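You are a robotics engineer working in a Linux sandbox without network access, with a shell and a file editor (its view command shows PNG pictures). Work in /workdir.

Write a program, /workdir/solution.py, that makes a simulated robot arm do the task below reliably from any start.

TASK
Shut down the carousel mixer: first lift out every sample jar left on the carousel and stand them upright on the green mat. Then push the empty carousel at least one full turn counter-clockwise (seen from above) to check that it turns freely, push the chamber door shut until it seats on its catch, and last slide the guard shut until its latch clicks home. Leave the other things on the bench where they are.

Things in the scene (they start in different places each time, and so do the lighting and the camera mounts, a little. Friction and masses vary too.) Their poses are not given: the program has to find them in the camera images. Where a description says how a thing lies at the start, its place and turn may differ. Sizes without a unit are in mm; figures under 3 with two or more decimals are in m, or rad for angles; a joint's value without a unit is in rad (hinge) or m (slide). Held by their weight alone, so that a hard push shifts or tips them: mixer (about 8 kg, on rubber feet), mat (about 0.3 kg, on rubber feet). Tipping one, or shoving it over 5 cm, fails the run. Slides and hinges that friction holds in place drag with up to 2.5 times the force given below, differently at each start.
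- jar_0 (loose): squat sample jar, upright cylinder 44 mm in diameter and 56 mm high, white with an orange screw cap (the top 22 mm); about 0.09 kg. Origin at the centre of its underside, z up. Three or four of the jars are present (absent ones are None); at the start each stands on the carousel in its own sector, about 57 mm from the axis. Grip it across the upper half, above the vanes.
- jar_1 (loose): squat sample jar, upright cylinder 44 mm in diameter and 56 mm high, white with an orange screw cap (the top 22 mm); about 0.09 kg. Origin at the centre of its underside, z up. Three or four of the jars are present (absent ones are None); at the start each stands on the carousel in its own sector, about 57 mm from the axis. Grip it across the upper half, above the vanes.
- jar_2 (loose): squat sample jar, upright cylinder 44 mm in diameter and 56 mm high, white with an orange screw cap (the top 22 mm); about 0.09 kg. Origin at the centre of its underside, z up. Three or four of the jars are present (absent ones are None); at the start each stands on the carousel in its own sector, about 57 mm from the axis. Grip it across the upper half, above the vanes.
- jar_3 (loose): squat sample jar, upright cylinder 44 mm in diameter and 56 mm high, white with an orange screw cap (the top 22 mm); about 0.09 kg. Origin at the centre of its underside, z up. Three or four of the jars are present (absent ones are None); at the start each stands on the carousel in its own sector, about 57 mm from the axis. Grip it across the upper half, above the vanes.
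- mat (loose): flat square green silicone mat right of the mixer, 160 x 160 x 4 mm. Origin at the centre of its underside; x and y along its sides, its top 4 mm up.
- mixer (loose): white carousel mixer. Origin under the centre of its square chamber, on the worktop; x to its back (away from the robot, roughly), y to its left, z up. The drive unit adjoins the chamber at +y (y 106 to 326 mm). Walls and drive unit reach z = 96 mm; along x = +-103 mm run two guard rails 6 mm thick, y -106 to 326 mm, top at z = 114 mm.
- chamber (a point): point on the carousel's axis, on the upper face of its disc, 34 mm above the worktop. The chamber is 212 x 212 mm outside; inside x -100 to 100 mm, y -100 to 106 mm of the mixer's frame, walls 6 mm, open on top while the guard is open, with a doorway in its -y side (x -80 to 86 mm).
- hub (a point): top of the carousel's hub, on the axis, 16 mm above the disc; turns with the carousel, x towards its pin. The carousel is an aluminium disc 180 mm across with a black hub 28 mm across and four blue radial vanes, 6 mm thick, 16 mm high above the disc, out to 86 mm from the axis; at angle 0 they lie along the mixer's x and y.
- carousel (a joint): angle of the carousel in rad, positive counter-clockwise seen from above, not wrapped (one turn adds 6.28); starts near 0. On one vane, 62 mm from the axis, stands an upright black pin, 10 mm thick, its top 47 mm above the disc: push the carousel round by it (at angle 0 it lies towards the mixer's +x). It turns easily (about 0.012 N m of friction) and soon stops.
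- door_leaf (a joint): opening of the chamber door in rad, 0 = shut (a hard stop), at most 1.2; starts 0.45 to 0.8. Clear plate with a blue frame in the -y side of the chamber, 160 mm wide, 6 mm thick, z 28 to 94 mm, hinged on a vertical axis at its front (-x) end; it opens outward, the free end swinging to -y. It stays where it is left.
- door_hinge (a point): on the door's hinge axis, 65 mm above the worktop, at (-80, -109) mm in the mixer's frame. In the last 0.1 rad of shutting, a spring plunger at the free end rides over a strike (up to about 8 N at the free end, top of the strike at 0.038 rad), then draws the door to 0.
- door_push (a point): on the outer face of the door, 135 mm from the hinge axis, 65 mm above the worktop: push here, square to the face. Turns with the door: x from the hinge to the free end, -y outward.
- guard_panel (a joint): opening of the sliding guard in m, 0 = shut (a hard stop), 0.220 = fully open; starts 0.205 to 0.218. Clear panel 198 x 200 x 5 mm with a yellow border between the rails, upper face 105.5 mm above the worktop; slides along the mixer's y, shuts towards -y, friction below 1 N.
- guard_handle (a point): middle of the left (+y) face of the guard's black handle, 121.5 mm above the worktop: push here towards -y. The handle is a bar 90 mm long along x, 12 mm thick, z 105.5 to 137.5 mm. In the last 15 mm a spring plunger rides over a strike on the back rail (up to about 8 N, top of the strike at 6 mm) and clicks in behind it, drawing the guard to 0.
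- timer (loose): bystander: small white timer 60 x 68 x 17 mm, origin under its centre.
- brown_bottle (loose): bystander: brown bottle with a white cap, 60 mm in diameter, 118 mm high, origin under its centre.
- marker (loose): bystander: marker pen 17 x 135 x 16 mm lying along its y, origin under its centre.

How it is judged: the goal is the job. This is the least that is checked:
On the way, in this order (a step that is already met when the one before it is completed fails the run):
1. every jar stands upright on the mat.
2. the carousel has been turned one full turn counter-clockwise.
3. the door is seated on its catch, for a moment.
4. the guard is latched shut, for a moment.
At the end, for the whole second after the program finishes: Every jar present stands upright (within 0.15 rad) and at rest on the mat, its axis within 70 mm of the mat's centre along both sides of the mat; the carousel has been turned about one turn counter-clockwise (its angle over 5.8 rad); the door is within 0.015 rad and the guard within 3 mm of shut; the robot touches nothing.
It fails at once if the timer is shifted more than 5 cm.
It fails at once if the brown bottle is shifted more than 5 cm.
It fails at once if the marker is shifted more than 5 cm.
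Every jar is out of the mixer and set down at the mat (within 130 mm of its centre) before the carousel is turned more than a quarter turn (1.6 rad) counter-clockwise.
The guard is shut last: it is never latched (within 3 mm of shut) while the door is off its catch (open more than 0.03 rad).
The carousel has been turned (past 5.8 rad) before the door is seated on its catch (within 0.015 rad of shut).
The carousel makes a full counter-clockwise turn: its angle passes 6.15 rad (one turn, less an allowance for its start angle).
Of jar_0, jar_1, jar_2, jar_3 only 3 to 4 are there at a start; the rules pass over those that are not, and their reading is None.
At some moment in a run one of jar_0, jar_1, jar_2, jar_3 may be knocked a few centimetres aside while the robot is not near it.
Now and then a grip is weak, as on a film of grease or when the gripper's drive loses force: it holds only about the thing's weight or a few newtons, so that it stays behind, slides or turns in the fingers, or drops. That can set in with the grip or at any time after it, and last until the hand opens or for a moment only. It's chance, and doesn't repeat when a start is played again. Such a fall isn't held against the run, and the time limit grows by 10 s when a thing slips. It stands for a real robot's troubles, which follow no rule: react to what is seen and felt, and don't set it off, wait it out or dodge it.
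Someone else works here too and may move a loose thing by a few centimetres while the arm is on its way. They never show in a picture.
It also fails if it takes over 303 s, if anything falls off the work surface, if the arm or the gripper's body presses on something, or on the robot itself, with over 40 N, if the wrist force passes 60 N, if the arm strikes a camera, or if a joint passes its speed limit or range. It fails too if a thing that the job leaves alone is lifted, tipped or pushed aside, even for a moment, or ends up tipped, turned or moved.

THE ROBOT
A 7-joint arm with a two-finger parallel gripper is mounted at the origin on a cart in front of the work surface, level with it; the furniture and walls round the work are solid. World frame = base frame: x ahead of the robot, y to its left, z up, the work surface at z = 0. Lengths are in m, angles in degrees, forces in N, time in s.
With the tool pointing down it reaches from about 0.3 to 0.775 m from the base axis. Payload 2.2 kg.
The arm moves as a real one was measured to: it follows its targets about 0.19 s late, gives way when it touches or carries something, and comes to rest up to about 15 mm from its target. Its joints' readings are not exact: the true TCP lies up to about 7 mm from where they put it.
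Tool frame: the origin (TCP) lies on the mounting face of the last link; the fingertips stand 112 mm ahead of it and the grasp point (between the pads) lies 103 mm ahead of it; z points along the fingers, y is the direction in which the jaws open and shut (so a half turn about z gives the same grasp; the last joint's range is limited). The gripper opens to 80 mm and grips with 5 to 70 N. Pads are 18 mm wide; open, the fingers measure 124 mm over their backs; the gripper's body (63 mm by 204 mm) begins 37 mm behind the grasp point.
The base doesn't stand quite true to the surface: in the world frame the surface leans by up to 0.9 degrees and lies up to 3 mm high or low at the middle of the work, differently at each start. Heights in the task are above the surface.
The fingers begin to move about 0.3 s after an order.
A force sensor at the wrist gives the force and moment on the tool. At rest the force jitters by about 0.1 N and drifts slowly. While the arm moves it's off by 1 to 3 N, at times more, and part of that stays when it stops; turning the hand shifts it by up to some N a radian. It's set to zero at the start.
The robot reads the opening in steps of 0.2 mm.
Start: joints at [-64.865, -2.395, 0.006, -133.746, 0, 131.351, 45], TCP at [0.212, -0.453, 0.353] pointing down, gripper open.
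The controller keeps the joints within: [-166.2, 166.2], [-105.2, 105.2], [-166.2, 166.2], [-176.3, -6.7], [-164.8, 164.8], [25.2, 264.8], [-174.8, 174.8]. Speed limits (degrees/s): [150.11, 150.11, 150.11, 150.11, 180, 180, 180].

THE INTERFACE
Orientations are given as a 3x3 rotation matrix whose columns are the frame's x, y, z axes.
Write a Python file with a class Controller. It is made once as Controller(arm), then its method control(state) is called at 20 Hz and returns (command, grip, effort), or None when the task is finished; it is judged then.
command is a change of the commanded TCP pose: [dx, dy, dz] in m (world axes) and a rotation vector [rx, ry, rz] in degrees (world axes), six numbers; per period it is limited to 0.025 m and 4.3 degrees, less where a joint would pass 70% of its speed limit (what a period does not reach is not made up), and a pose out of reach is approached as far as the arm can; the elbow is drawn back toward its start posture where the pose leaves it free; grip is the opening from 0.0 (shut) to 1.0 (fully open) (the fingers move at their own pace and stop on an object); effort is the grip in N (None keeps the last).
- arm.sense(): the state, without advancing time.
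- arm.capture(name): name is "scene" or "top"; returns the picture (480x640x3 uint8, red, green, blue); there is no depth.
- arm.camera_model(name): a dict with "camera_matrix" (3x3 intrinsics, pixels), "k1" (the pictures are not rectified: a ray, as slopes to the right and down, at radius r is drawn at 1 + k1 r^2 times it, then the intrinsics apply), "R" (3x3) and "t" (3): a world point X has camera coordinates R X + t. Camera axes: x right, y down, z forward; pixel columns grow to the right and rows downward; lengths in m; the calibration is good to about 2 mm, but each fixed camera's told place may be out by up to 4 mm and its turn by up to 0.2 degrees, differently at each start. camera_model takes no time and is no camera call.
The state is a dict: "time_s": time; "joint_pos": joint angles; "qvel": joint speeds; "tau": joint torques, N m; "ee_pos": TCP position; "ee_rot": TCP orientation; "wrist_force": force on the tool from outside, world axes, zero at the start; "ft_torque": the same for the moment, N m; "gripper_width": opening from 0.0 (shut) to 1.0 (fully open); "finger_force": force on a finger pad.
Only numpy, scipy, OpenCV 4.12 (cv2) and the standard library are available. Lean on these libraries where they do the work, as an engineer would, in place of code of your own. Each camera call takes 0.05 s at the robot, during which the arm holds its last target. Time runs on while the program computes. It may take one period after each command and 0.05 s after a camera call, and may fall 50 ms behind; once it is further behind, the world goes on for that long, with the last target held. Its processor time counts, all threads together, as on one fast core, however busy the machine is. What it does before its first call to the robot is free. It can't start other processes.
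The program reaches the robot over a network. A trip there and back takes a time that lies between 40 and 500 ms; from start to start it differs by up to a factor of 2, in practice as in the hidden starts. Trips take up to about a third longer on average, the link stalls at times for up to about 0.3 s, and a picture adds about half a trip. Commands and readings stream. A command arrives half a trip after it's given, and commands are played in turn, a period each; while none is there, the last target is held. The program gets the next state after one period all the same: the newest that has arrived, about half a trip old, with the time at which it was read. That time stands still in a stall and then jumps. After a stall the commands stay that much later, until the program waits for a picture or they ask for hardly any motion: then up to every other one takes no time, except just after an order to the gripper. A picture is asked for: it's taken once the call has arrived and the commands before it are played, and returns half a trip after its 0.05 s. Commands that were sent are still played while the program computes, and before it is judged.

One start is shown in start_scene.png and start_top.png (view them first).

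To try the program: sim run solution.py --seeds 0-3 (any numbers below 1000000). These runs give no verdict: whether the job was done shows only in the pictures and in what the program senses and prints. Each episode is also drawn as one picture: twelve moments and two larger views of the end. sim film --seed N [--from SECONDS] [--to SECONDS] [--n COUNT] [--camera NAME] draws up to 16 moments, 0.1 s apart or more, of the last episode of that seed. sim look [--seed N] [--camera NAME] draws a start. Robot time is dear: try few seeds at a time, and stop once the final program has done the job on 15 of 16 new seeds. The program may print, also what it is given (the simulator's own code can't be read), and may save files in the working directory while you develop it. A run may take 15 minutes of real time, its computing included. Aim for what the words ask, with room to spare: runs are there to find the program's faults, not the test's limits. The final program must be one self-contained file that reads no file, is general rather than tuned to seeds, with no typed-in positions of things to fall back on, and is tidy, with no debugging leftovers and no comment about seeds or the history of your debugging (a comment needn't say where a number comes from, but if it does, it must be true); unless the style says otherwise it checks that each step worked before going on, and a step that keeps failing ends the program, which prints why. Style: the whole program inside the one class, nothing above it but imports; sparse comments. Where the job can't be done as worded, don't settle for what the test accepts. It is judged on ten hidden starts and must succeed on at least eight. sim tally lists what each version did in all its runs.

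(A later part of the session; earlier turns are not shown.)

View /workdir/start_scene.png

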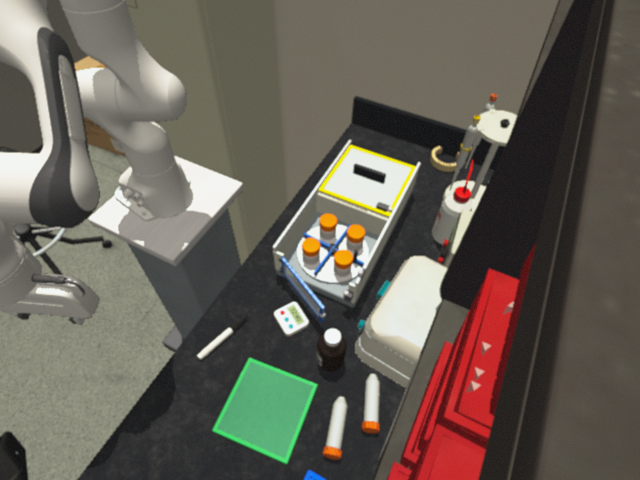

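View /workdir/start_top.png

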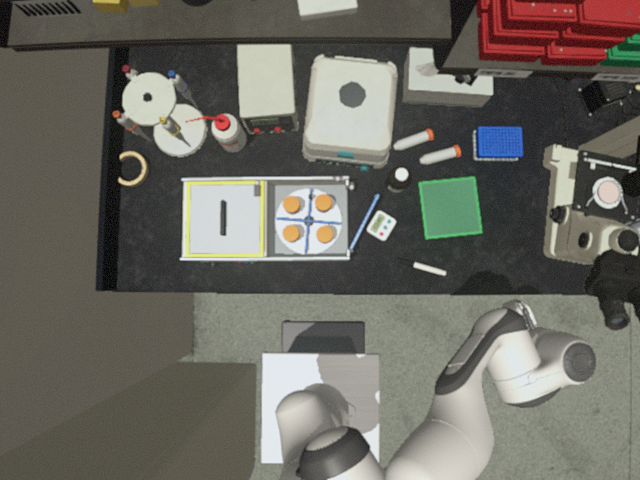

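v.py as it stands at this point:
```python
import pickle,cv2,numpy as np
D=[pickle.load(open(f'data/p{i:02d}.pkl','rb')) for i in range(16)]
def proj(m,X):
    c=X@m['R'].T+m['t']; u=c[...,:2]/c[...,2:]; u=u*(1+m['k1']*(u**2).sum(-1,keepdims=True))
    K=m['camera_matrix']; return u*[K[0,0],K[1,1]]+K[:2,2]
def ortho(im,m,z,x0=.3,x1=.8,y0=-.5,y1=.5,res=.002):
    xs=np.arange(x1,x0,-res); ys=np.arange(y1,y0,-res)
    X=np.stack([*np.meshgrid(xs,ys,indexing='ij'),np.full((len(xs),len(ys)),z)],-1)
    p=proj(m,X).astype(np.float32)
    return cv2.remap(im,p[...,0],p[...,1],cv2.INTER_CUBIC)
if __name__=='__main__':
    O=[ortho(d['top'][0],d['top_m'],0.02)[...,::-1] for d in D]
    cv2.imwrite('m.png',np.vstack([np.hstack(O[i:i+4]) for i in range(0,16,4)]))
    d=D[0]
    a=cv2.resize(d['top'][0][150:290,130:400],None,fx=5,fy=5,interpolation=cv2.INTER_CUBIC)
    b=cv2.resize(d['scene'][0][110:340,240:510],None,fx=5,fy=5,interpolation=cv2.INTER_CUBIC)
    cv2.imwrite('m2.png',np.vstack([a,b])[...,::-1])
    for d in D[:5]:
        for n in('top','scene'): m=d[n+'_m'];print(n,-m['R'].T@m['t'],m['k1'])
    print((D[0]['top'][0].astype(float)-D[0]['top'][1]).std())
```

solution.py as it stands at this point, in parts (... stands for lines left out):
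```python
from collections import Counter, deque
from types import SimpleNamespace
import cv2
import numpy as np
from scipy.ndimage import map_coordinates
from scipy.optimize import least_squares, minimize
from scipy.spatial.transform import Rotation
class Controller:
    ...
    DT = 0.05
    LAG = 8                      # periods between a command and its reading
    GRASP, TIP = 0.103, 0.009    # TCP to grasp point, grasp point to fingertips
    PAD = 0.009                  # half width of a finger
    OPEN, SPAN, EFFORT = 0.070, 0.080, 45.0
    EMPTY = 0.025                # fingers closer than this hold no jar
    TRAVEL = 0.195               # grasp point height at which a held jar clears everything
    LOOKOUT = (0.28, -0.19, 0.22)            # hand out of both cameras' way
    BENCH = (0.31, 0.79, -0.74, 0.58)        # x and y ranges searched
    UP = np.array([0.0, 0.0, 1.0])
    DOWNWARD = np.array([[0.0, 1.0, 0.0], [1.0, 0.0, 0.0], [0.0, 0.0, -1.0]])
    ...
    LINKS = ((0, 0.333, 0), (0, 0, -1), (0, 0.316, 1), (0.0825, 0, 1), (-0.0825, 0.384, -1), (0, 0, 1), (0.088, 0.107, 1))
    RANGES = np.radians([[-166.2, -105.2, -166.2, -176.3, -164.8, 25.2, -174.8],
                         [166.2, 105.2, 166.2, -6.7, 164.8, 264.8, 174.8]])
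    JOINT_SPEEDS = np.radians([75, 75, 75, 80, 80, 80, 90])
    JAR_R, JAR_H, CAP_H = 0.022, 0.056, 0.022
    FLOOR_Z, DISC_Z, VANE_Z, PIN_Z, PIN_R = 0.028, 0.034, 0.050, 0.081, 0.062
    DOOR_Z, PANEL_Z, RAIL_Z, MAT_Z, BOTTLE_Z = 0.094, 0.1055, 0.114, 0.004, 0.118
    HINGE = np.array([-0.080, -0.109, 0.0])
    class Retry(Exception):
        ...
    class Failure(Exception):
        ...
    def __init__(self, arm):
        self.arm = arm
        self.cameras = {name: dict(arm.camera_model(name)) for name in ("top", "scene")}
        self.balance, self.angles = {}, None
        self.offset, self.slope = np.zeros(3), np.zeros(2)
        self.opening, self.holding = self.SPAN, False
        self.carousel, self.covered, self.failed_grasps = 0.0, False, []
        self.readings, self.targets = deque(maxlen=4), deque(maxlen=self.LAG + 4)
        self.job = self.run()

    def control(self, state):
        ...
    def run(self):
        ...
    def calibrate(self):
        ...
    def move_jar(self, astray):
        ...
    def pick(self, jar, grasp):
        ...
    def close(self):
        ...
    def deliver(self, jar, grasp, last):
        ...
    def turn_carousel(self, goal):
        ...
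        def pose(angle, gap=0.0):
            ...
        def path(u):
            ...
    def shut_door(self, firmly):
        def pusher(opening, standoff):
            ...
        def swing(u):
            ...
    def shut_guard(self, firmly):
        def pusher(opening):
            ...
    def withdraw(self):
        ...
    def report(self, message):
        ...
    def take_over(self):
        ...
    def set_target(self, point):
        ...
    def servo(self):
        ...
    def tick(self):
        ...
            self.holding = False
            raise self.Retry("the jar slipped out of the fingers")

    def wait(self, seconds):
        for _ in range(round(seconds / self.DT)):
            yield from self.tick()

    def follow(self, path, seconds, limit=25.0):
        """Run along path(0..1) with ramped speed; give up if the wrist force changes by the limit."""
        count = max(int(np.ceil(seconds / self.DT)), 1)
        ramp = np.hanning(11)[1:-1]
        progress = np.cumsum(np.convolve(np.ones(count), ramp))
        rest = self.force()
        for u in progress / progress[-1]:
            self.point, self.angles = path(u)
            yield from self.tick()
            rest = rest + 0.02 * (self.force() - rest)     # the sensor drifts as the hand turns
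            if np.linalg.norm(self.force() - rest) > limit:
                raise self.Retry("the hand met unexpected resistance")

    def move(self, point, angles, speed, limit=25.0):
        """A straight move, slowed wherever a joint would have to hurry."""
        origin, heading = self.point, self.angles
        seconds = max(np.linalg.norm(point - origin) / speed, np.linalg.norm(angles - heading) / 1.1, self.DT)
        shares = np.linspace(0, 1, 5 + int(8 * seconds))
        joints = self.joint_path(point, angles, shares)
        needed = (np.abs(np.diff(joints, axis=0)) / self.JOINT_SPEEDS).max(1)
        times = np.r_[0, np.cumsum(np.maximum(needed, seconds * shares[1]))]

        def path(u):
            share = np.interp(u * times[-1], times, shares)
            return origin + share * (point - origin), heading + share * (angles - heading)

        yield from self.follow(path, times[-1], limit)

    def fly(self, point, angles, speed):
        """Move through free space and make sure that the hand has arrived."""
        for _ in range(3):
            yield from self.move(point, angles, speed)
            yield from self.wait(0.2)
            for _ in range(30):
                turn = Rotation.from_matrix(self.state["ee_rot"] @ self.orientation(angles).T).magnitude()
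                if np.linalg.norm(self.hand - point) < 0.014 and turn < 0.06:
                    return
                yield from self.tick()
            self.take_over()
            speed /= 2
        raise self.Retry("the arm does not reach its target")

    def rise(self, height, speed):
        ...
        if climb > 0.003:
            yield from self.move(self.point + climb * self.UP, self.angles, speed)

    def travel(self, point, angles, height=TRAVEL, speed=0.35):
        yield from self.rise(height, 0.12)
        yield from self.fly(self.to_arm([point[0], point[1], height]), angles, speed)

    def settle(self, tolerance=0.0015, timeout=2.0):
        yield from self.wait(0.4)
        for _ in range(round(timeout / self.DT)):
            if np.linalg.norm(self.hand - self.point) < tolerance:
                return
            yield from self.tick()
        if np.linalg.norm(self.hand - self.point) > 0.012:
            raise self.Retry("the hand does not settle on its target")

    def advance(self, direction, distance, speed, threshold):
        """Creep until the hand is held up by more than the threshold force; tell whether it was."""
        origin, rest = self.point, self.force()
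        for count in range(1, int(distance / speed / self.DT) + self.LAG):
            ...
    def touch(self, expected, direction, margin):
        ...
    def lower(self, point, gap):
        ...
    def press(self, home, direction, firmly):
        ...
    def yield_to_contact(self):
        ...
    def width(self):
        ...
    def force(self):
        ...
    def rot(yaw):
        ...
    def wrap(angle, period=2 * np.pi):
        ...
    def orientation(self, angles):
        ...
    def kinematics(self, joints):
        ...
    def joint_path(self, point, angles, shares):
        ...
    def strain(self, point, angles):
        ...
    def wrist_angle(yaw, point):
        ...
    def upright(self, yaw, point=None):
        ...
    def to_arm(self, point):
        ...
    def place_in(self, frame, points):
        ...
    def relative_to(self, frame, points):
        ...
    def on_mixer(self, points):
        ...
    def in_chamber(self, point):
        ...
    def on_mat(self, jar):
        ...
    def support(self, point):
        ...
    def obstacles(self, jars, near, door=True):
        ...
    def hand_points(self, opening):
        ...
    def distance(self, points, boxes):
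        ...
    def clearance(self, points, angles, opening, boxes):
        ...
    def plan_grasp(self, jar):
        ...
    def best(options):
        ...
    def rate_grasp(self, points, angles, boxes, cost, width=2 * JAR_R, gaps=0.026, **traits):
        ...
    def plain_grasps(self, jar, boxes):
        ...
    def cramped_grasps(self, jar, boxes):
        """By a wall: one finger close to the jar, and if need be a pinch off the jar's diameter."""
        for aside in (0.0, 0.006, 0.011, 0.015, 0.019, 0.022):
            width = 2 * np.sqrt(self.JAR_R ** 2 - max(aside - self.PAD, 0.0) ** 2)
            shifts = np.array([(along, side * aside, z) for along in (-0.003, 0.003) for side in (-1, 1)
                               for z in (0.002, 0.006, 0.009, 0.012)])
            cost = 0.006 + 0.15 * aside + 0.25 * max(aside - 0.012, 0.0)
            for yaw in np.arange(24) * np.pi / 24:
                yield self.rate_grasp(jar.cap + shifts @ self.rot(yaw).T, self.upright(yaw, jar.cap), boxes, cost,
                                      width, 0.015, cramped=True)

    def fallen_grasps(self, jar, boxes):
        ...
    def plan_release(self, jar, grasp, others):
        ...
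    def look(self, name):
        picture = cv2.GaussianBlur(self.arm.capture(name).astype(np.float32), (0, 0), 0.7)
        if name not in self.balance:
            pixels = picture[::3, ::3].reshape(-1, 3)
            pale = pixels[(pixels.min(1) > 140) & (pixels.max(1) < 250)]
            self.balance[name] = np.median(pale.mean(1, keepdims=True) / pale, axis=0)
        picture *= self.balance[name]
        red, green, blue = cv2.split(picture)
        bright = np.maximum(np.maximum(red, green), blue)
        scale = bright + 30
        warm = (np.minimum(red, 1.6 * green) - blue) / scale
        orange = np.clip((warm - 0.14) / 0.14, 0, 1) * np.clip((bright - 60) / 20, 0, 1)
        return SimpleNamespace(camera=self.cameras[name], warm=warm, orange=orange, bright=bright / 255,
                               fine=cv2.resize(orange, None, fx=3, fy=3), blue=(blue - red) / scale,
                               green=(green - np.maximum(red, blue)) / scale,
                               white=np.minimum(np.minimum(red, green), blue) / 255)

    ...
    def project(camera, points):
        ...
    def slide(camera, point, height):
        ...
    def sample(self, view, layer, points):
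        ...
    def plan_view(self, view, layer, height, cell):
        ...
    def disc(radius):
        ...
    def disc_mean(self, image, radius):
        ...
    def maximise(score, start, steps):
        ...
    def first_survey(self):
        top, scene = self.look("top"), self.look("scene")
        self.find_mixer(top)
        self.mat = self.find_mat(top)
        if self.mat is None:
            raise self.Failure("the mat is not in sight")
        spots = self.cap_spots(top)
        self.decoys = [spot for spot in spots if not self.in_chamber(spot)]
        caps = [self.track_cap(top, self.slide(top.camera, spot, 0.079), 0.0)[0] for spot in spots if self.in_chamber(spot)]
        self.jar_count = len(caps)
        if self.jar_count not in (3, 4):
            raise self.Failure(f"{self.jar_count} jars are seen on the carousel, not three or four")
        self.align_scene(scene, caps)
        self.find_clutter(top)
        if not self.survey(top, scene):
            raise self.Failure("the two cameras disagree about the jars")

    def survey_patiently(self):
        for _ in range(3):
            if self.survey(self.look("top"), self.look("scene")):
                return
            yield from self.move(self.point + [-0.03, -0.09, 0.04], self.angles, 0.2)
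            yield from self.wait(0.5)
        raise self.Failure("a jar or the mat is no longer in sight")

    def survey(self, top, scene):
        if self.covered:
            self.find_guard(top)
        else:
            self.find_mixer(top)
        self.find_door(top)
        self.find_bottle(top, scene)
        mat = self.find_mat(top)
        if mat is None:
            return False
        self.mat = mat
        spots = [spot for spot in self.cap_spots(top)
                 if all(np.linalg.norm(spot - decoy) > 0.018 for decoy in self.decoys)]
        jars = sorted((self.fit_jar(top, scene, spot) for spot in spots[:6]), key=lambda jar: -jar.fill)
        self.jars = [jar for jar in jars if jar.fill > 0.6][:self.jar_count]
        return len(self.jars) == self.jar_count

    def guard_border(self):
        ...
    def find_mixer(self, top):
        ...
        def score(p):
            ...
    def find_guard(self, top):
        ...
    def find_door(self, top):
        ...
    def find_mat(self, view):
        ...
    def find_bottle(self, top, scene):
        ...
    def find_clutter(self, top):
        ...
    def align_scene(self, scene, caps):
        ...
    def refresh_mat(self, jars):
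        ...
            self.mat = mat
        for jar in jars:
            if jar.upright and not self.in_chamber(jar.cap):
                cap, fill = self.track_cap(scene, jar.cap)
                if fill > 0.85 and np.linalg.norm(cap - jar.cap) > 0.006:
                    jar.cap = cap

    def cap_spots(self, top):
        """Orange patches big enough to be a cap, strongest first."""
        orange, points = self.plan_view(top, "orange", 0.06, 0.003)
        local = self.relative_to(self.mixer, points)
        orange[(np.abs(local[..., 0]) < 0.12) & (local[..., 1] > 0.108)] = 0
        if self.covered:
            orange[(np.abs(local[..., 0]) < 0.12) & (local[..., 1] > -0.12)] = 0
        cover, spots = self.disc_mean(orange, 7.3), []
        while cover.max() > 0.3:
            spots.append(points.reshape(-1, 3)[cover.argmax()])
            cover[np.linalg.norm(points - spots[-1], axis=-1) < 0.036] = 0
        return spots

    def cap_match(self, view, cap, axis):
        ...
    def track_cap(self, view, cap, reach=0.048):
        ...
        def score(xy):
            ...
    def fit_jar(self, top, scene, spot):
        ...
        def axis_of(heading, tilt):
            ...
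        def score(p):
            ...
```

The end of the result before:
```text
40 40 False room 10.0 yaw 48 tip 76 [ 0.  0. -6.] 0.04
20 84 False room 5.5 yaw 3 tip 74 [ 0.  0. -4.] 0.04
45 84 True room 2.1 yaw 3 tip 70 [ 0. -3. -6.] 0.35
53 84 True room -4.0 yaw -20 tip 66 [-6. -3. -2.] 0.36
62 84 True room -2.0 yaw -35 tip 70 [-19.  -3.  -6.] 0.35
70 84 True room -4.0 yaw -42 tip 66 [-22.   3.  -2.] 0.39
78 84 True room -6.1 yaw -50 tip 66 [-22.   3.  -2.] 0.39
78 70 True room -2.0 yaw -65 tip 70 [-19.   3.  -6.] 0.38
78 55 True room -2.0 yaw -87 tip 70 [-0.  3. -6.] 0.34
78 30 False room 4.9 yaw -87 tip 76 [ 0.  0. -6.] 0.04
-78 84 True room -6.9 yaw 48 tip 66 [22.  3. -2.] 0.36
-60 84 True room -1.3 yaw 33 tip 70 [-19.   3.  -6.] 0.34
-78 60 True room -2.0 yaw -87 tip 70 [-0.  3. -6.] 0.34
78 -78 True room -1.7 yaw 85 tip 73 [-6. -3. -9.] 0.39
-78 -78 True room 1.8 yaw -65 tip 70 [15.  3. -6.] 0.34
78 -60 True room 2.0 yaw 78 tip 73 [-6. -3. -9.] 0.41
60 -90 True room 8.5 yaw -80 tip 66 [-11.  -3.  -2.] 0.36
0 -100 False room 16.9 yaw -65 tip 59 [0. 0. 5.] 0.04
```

```bash
cd /workdir; sed -i 's/for z in (0.002, 0.006, 0.009, 0.012)/for z in (0.006, 0.009, 0.012)/' solution.py
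cat > push.txt <<'E'

Logged = Controller
class Controller(Logged):
    def move_jar(s,astray):
        if PUSH:
            for tgt in PUSH:
                tgt=s.on_mixer([*tgt,0]); j=min(s.jars,key=lambda j:np.linalg.norm((j.cap-tgt)[:2]))
                d=(tgt-j.cap)*[1,1,0]; L=np.linalg.norm(d); d/=L; yaw=np.arctan2(d[1],d[0])
                a=s.upright(yaw); a[2]=-.42*np.cos(a[0]-yaw); s.opening=0.
                p=j.cap*[1,1,0]-d*.046+[0,0,.072]
                yield from s.travel(p,a); yield from s.lower(p,.04)
                yield from s.advance(d,L+.016,.03,5.)
                yield from s.move(s.hand-d*.02,a,.05)
            PUSH.clear(); return
        yield from Logged.move_jar(s,[j for j in astray if s.support(j.cap)==s.FLOOR_Z or not j.upright] or s.end())
    def end(s): raise s.Failure('TEST END')
    def turn_carousel(s,g):
        s.end(); yield
E
(cat solution.py wrap.txt push.txt; echo "PUSH=[(-.078,.084),(.078,-.078)]") > devp.py; sim run devp.py --seeds 6; tail -n +12 logs/011.txt | cut -c1-260
```

```text
seed 6: stopped at 91.57 s: the arm or the gripper's body pressed on something with over 40 N (gripper body/arm wrist3 on wash_bottle_c0) (91.57 s, 0.77 s of it while the program computed)
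  peaks (forces smoothed over 0.04 s; joint_speed as a share of its limit): {'wrist_N': 40.15, 'joint_speed': 0.5}; upsets: ['jar_0 knocked at 22.5 s']
  printed:
    41 s: moving the jars: the hand met something on the way down
    52 s: moving the jars: the hand met something on the way down
    74 s: moving the jars: the hand met something on the way down
    81 s: moving the jars: the hand met unexpected resistance
    91 s: moving the jars: the hand does not settle on its target
seed 6 drawn, picture: /workdir/pics/film_30_6.png
1 run
tail: cannot open 'logs/011.txt' for reading: No such file or directory
```

View /workdir/pics/film_30_6.png

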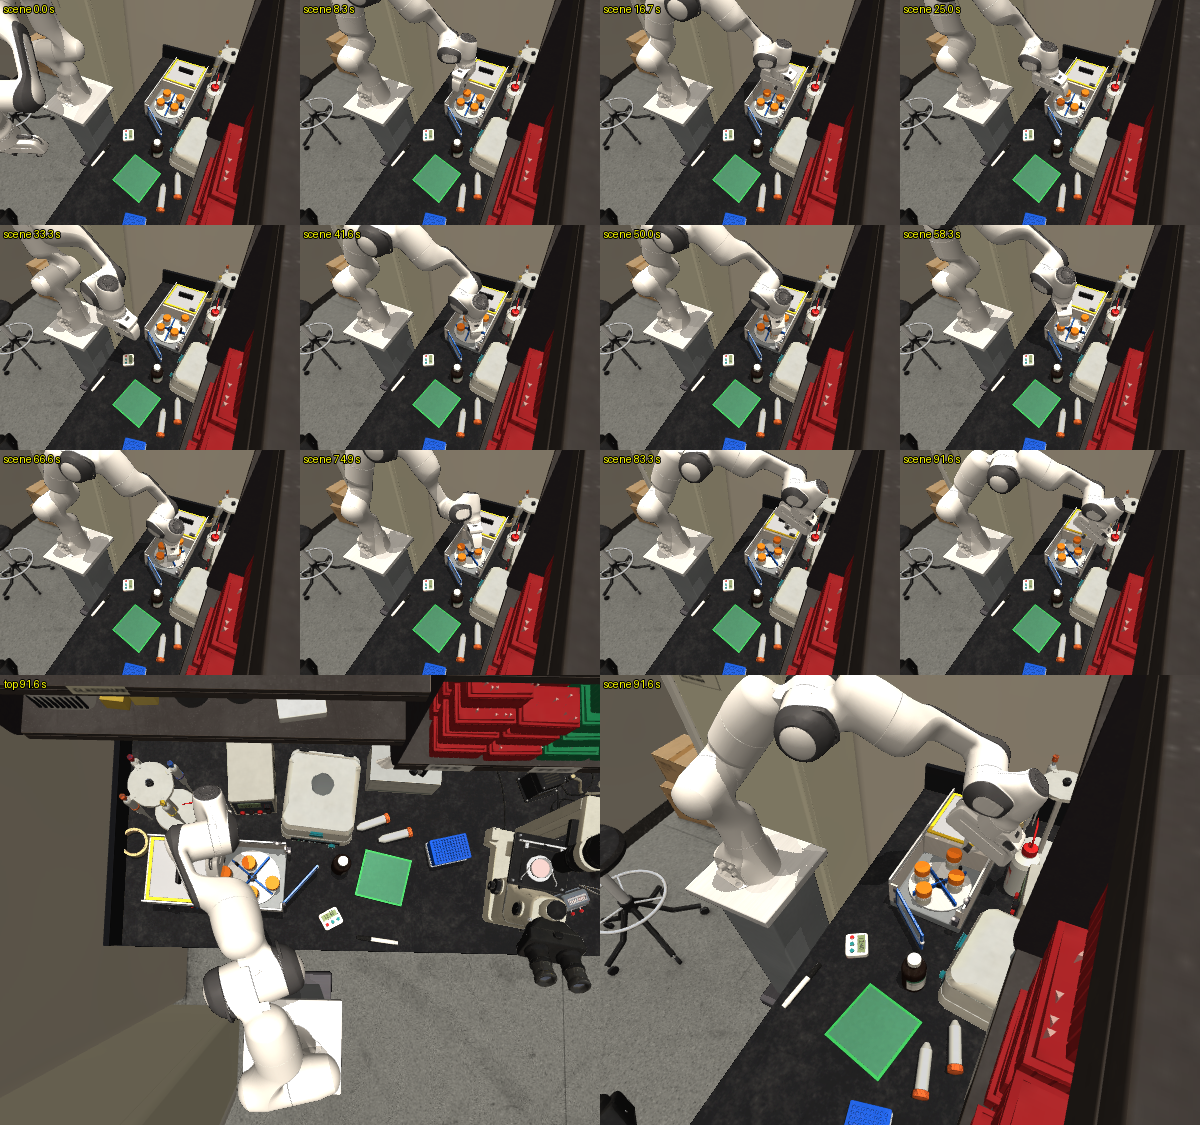

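```bash
cd /workdir; sim film --seed 6 --from 74 --to 91.5 --n 12 --camera top
```

```text
picture: /workdir/pics/part_3_6.png
```

View /workdir/pics/part_3_6.png

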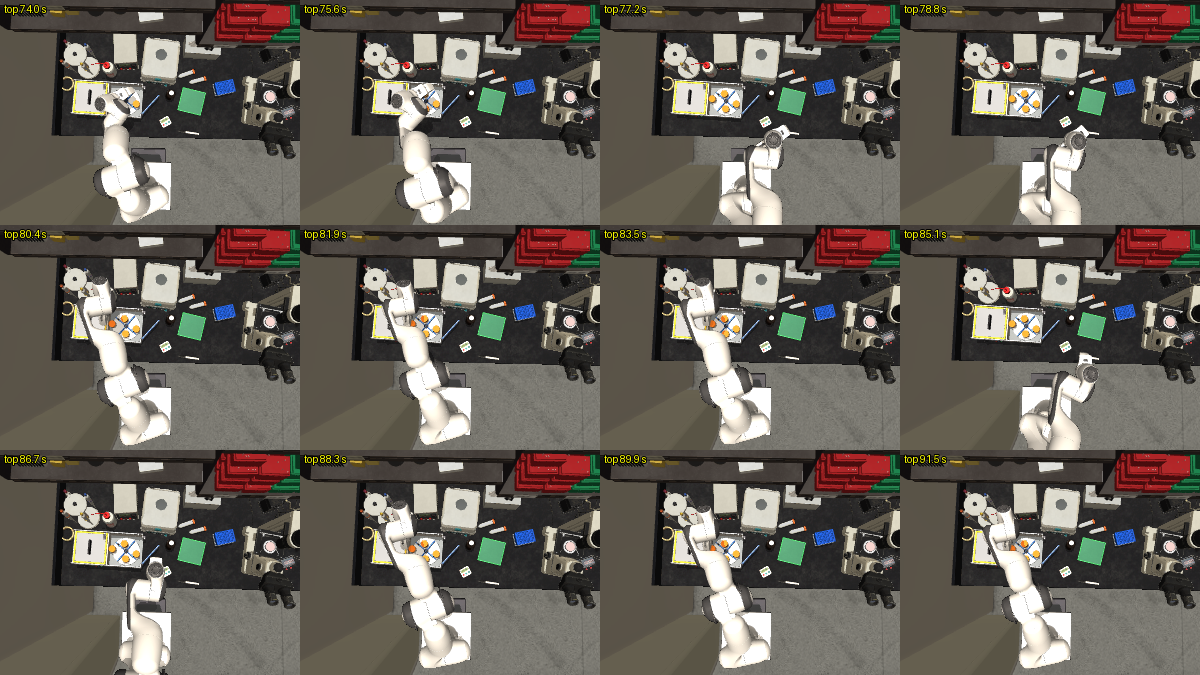

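```bash
cd /workdir; cat > rp2.py <<'E'
import pickle,sys,numpy as np,cv2
from solution import Controller
np.set_printoptions(precision=3,suppress=True,linewidth=200)
for f in sys.argv[1:]:
  d=pickle.load(open(f'logs/{f}.pkl','rb'))
  class A:
    def capture(s,n): return s.cur[n]
    def camera_model(s,n): return d['raw'][n]
  a=A();c=Controller(a);P=d['pics'];first=True
  for i,(t,n,im) in enumerate(P):
    if n!='top':continue
    a.cur={'top':im,'scene':P[i+1][2]}
    if first: c.first_survey();first=False;print(f,[x[:2] for x in getattr(c,'decoys',[])])
    top,sc=c.look('top'),c.look('scene')
    if t>150: continue
    c.survey(top,sc)
    S=[s for s in c.cap_spots(top) if all(np.linalg.norm(s-x)>.018 for x in getattr(c,'decoys',[]))]
    J=[c.fit_jar(top,sc,s) for s in S]
    print(round(t),len(S),[(j.cap,j.upright,round(j.fill,2),round(c.cap_match(sc,j.cap,j.axis)[1],2)) for j in J if not(c.in_chamber(j.cap) or abs(c.relative_to(c.mat,j.cap)[:2]).max()<.15)])
  o=c.plan_view(top,'orange',.06,.002)[0];cv2.imwrite(f'o{f}.png',np.uint8(o[::-1,::-1]*255))
E
python3 rp2.py 008 009 002; python3 -c "
import cv2,numpy as np;cv2.imwrite('m.png',np.vstack([cv2.imread(f'o{f}.png') for f in('008','009','002')]))"
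```

View /workdir/m.png

```text
008 [array([0.775, 0.271]), array([ 0.745, -0.293]), array([ 0.7  , -0.365]), array([0.784, 0.433])]
0 4 []
34 4 []
56 4 []
77 4 []
98 4 []
110 4 []
121 4 []
132 4 []
143 4 []
009 [array([ 0.697, -0.362]), array([ 0.742, -0.29 ]), array([0.682, 0.535]), array([0.64 , 0.487]), array([0.784, 0.424]), array([0.676, 0.499]), array([0.772, 0.268])]
0 4 []
32 4 []
54 4 []
75 4 []
96 4 []
118 5 []
134 5 []
002 [array([ 0.739, -0.281]), array([ 0.694, -0.356]), array([0.787, 0.436]), array([0.787, 0.577]), array([0.634, 0.493]), array([0.682, 0.538])]
0 3 []
30 3 []
50 3 []
68 3 []
90 3 []
111 3 []
130 3 []
148 3 []
```

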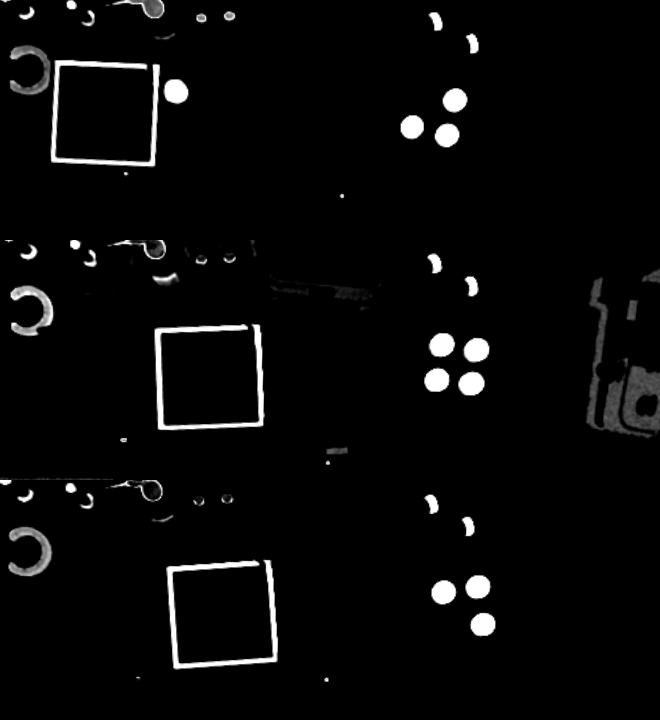

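```bash
cd /workdir; python3 - <<'E'
s=open('solution.py').read()
def between(a,b,new):
    global s
    i=s.index(a);j=s.index(b,i);s=s[:i]+new+s[j:]
def rep(a,b):
    global s
    assert a in s,a
    s=s.replace(a,b)
between("        if name not in self.balance:","        red, green, blue",'''        pixels = picture[::3, ::3].reshape(-1, 3)
        pale = pixels[(pixels.min(1) > 0.8 * np.quantile(pixels.min(1), 0.95)) & (pixels.max(1) < 250)]
        picture *= np.median(pale.mean(1, keepdims=True) / pale, axis=0)
''')
rep("self.balance, self.angles = {}, None","self.angles = None")
between("        spots = self.cap_spots(top)\n","        self.jar_count",'''        chamber = self.outline(top, self.on_mixer([[x, y, 0.08] for x in (-0.1, 0.1) for y in (-0.1, 0.1)]))
        self.scenery = cv2.dilate(np.uint8((top.orange > 0.3) & ~chamber), np.uint8(self.disc(4))) > 0
        self.scenery &= ~self.outline(top, self.on_mixer([[x, y, 0.1] for x in (-0.11, 0.11) for y in (-0.11, 0.33)]))
        caps = [self.track_cap(top, self.slide(top.camera, spot, 0.079), 0.0)[0]
                for spot in self.cap_spots(top) if self.in_chamber(spot)]
''')
between("        spots = [spot for spot in self.cap_spots(top)\n","        return len(self.jars)",'''        jars = [self.fit_jar(top, scene, spot) for spot in self.cap_spots(top)[:6]]
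        jars.sort(key=lambda jar: -sum(self.cap_match(view, jar.cap, jar.axis)[0] for view in (top, scene)))
        self.jars = [jar for jar in jars if jar.fill > 0.6 and 0.0 < jar.cap[2] < 0.17][:self.jar_count]
''')
between("    def cap_spots","        cover, spots",'''    def outline(self, view, points):
        mask = np.zeros(view.orange.shape, np.uint8)
        cv2.fillConvexPoly(mask, cv2.convexHull(np.int32(np.round(self.project(view.camera, points)))), 1)
        return mask > 0

    def cap_spots(self, top):
        """Blank the guard and the orange scenery, and list the patches big enough to be a cap."""
        panel = self.on_mixer(self.guard_border() * [1.08, 1.08, 1] + [0, self.guard, 0])
        top.orange[self.scenery | self.outline(top, panel)] = 0
        top.fine = cv2.resize(top.orange, None, fx=3, fy=3)
        orange, points = self.plan_view(top, "orange", 0.06, 0.003)
        orange[self.relative_to(self.mixer, points)[..., 1] > 0.115] = 0
''')
rep("while cover.max() > 0.3:","while cover.max() > 0.35:")
rep('''        for _ in range(3):
            yield from self.move(point, angles, speed)
''','''        for _ in range(3):
            rest = self.force()
            yield from self.move(point, angles, speed)
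''')
rep('''                yield from self.tick()
            self.take_over()''','''                yield from self.tick()
                self.check_force(rest, 14.0)
            self.take_over()''')
rep('''            if np.linalg.norm(self.force() - rest) > limit:
                raise self.Retry("the hand met unexpected resistance")
''','''            self.check_force(rest, limit)

    def check_force(self, rest, limit):
        if np.linalg.norm(self.force() - rest) > limit:
            raise self.Retry("the hand met unexpected resistance")
''')
between("    def settle","        if np.linalg.norm(self.hand - self.point) > 0.012",'''    def settle(self, tolerance=0.0015, timeout=2.0):
        rest = self.force()
        for count in range(self.LAG + round(timeout / self.DT)):
            if count >= self.LAG and np.linalg.norm(self.hand - self.point) < tolerance:
                return
            yield from self.tick()
            self.check_force(rest, 12.0)
''')
rep("limit=25.0):\n        \"\"\"Run","limit=18.0):\n        \"\"\"Run")
rep("speed, limit=25.0)","speed, limit=18.0)")
open('solution.py','w').write(s)
w=open('wrap.txt').read()
i=w.index("        if r is None:\n");j=w.index("    def survey")
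w=w[:i]+'''        if r is None: s.dump(); print(s.n, s.ev[-1])
        return r
    def dump(s):
        pickle.dump(dict(T=np.array(s.T),pics=s.pics,raw=s.raw,mixer=s.mixer,offset=s.offset,slope=s.slope),open(s.n+'.pkl','wb'))
    def report(s,m):
        s.p('REPORT',m); Base.report(s,m); s.dump()
'''+w[j:]
w=w.replace("s.T=[]; s.pics=[]; s.ev=[]","""s.T=[]; s.pics=[]; s.ev=[]
        for k in range(12,999):
            s.n='/workdir/logs/%03d'%k
            try: s.f=open(s.n+'.txt','x'); break
            except FileExistsError: pass
        print(s.n)""")
w=w.replace("for x in a]))","for x in a])); s.f.write(s.ev[-1]+'\\n'); s.f.flush()")
open('wrap.txt','w').write(w)
E
sed -i 's/    if t>150: continue/    if t>150: continue/' rp2.py; python3 rp2.py 008 009 002 005 004 | tr '\n' ';'; echo; OMP_NUM_THREADS=1 python3 - <<'E'
import numpy as np,pickle
from solution import Controller
class A:
    def __init__(s,d): s.d=d
    def capture(s,n): return s.d[n][0]
    def camera_model(s,n): return s.d[n+'_m']
for i in range(16):
    d=pickle.load(open(f'data/p{i:02d}.pkl','rb'));c=Controller(A(d));c.first_survey();print(i,[round(j.fill,2) for j in c.jars],all(j.upright for j in c.jars),end='; ')
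E
cat > push.txt <<'E'

Logged = Controller
class Controller(Logged):
    def move_jar(s,astray):
        if PUSH:
            tgt=s.on_mixer([*PUSH[0],0]); j=min(s.jars,key=lambda j:np.linalg.norm((j.cap-tgt)[:2]))
            PUSH.pop(0)
            d=(tgt-j.cap)*[1,1,0]; L=np.linalg.norm(d); d/=L; yaw=np.arctan2(d[1],d[0])
            a=s.upright(yaw+np.pi/2); s.opening=0.012
            p=j.cap*[1,1,0]-d*.042+[0,0,.082]
            yield from s.travel(p,a); yield from s.lower(p,.03)
            yield from s.advance(d,L+.016,.03,5.)
            yield from s.move(s.hand-d*.02,a,.05)
            return
        yield from Logged.move_jar(s,[j for j in astray if s.support(j.cap)==s.FLOOR_Z or not j.upright] or s.end())
    def end(s): raise s.Failure('TEST END')
    def turn_carousel(s,g):
        s.end(); yield
E
(cat solution.py wrap.txt push.txt; echo "PUSH=[(-.078,.084)]") > devp.py; sim run devp.py --seeds 6; tail -n +12 logs/012.txt | cut -c1-260
```

```text
008 [];0 4 [];34 4 [];56 4 [];77 4 [];98 4 [];110 4 [];121 4 [];132 4 [];143 4 [];009 [];0 4 [];32 4 [];54 4 [];75 4 [];96 4 [];118 4 [];134 4 [];002 [];0 3 [];30 3 [];50 3 [];68 3 [];90 3 [];111 3 [];130 3 [];148 3 [];005 [];0 3 [];33 3 [];55 3 [];75 3 [];91 3 [];93 3 [];95 3 [];97 3 [];100 3 [];102 3 [];104 3 [];106 3 [];108 3 [];004 [];0 3 [];32 3 [];49 3 [];73 3 [];
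0 [0.94, 0.94, 0.94, 0.93] True; 1 [0.95, 0.95, 0.94] True; 2 [0.94, 0.94, 0.94] True; 3 [0.92, 0.91, 0.9] True; 4 [0.91, 0.92, 0.91] True; 5 [0.9, 0.9, 0.91] True; 6 [0.9, 0.9, 0.91, 0.9] True; 7 [0.9, 0.89, 0.89, 0.88] True; 8 [0.91, 0.91, 0.92, 0.91] True; 9 [0.91, 0.91, 0.91, 0.91] True; 10 [0.91, 0.91, 0.9] True; 11 [0.97, 0.97, 0.96, 0.95] True; 12 [0.9, 0.9, 0.89] True; 13 [0.9, 0.9, 0.89] True; 14 [0.94, 0.95, 0.93] True; 15 [0.89, 0.9, 0.88] True; seed 6: ran (100.17 s, 1.6 s of it while the program computed)
  peaks (forces smoothed over 0.04 s; joint_speed as a share of its limit): {'wrist_N': 11.74, 'joint_speed': 0.5}; upsets: ['jar_0 knocked at 22.4 s']
  printed:
    /workdir/logs/012
    Stopped: TEST END
    /workdir/logs/012 98.0 SURVEY True [ 0.5456  0.14   -0.048 ] g 0.2164 c 0.097 d 0.682 mat [ 0.5582 -0.2922 -0.2221] b [ 0.592 -0.146] M[ 49 -36  49]0.97 | M[-34  34  49]0.96 | C[ 41 -38  79]0.89 | C[-41 -39  79]0.89
seed 6 drawn, picture: /workdir/pics/film_31_6.png
1 run
30.5 cal [0.0038 0.0012 0.0061] [-0.0039  0.0041]
33.4 SURVEY True [ 0.5456  0.14   -0.0478] g 0.2163 c 0.097 d 0.666 mat [ 0.5581 -0.2924 -0.2208] b [ 0.592 -0.146] C[54 87 73]0.97 | C[-38  37  79]0.91 | C[ 41 -38  79]0.89 | C[-41 -39  79]0.89
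40.5   adv [-0. -0. -1.] False at [-13.7418   3.4678  83.4173] dF [-0.1 -0.2 -0.1]
44.3   adv [-0.6  0.8 -0. ] False at [-55.8694  56.7592  81.602 ] dF [ 0.4 -0.1 -0.6]
48.5 SURVEY True [ 0.5456  0.1399 -0.0481] g 0.2163 c 0.097 d 0.670 mat [ 0.5581 -0.2925 -0.2242] b [ 0.592 -0.146] C[54 87 73]0.97 | C[-74  85  73]0.97 | C[ 41 -38  79]0.89 | C[-41 -39  79]0.89
48.5 pick [0.5952 0.2119 0.079 ] [-22.   0.   0.] room -0.0012 True [0. 0. 1.] cr True w 0.042 [-0.015 -0.003 -0.006]
51.7   track [-3.   2.5] 0.99
59.2   adv [-0. -0. -1.] False at [46.1232 74.2872 79.7197] dF [-0.1  0.2 -0.1]
60.3 lifted w 0.0423 f 44.9
63.5 place [-0.0399  0.0215  0.055 ] [-28.   0.   0.] room 0.0500
68.7   adv [-0. -0. -1.] True at [  -1.461  -403.0072   50.458 ] dF [-1.1  0.8  6. ]
72.6 SURVEY True [ 0.5456  0.1399 -0.0476] g 0.2164 c 0.096 d 0.676 mat [ 0.5581 -0.2924 -0.2235] b [ 0.592 -0.146] M[-34  34  49]0.96 | C[-75  85  73]0.97 | C[ 40 -38  79]0.89 | C[-41 -39  79]0.89
72.6 pick [0.4887 0.2106 0.079 ] [45.  0.  0.] room -0.0040 True [0. 0. 1.] cr True w 0.035 [-0.022 -0.003 -0.006]
75.7   track [-1.2 -0.4] 0.94
83.2   adv [-0. -0. -1.] False at [-57.9054  68.0989  84.193 ] dF [1.8 0.  1.3]
85.3 lifted w 0.0358 f 40.3
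88.4   track [-0.8  0. ] 0.98
88.4 place [ 0.0551 -0.047   0.055 ] [47.  0.  0.] room 0.0440
94.0   adv [-0. -0. -1.] True at [  80.4456 -488.6596   54.331 ] dF [ 0.5 -0.8  4.1]
98.0 SURVEY True [ 0.5456  0.14   -0.048 ] g 0.2164 c 0.097 d 0.682 mat [ 0.5582 -0.2922 -0.2221] b [ 0.592 -0.146] M[ 49 -36  49]0.97 | M[-34  34  49]0.96 | C[ 41 -38  79]0.89 | C[-41 -39  79]0.89
```

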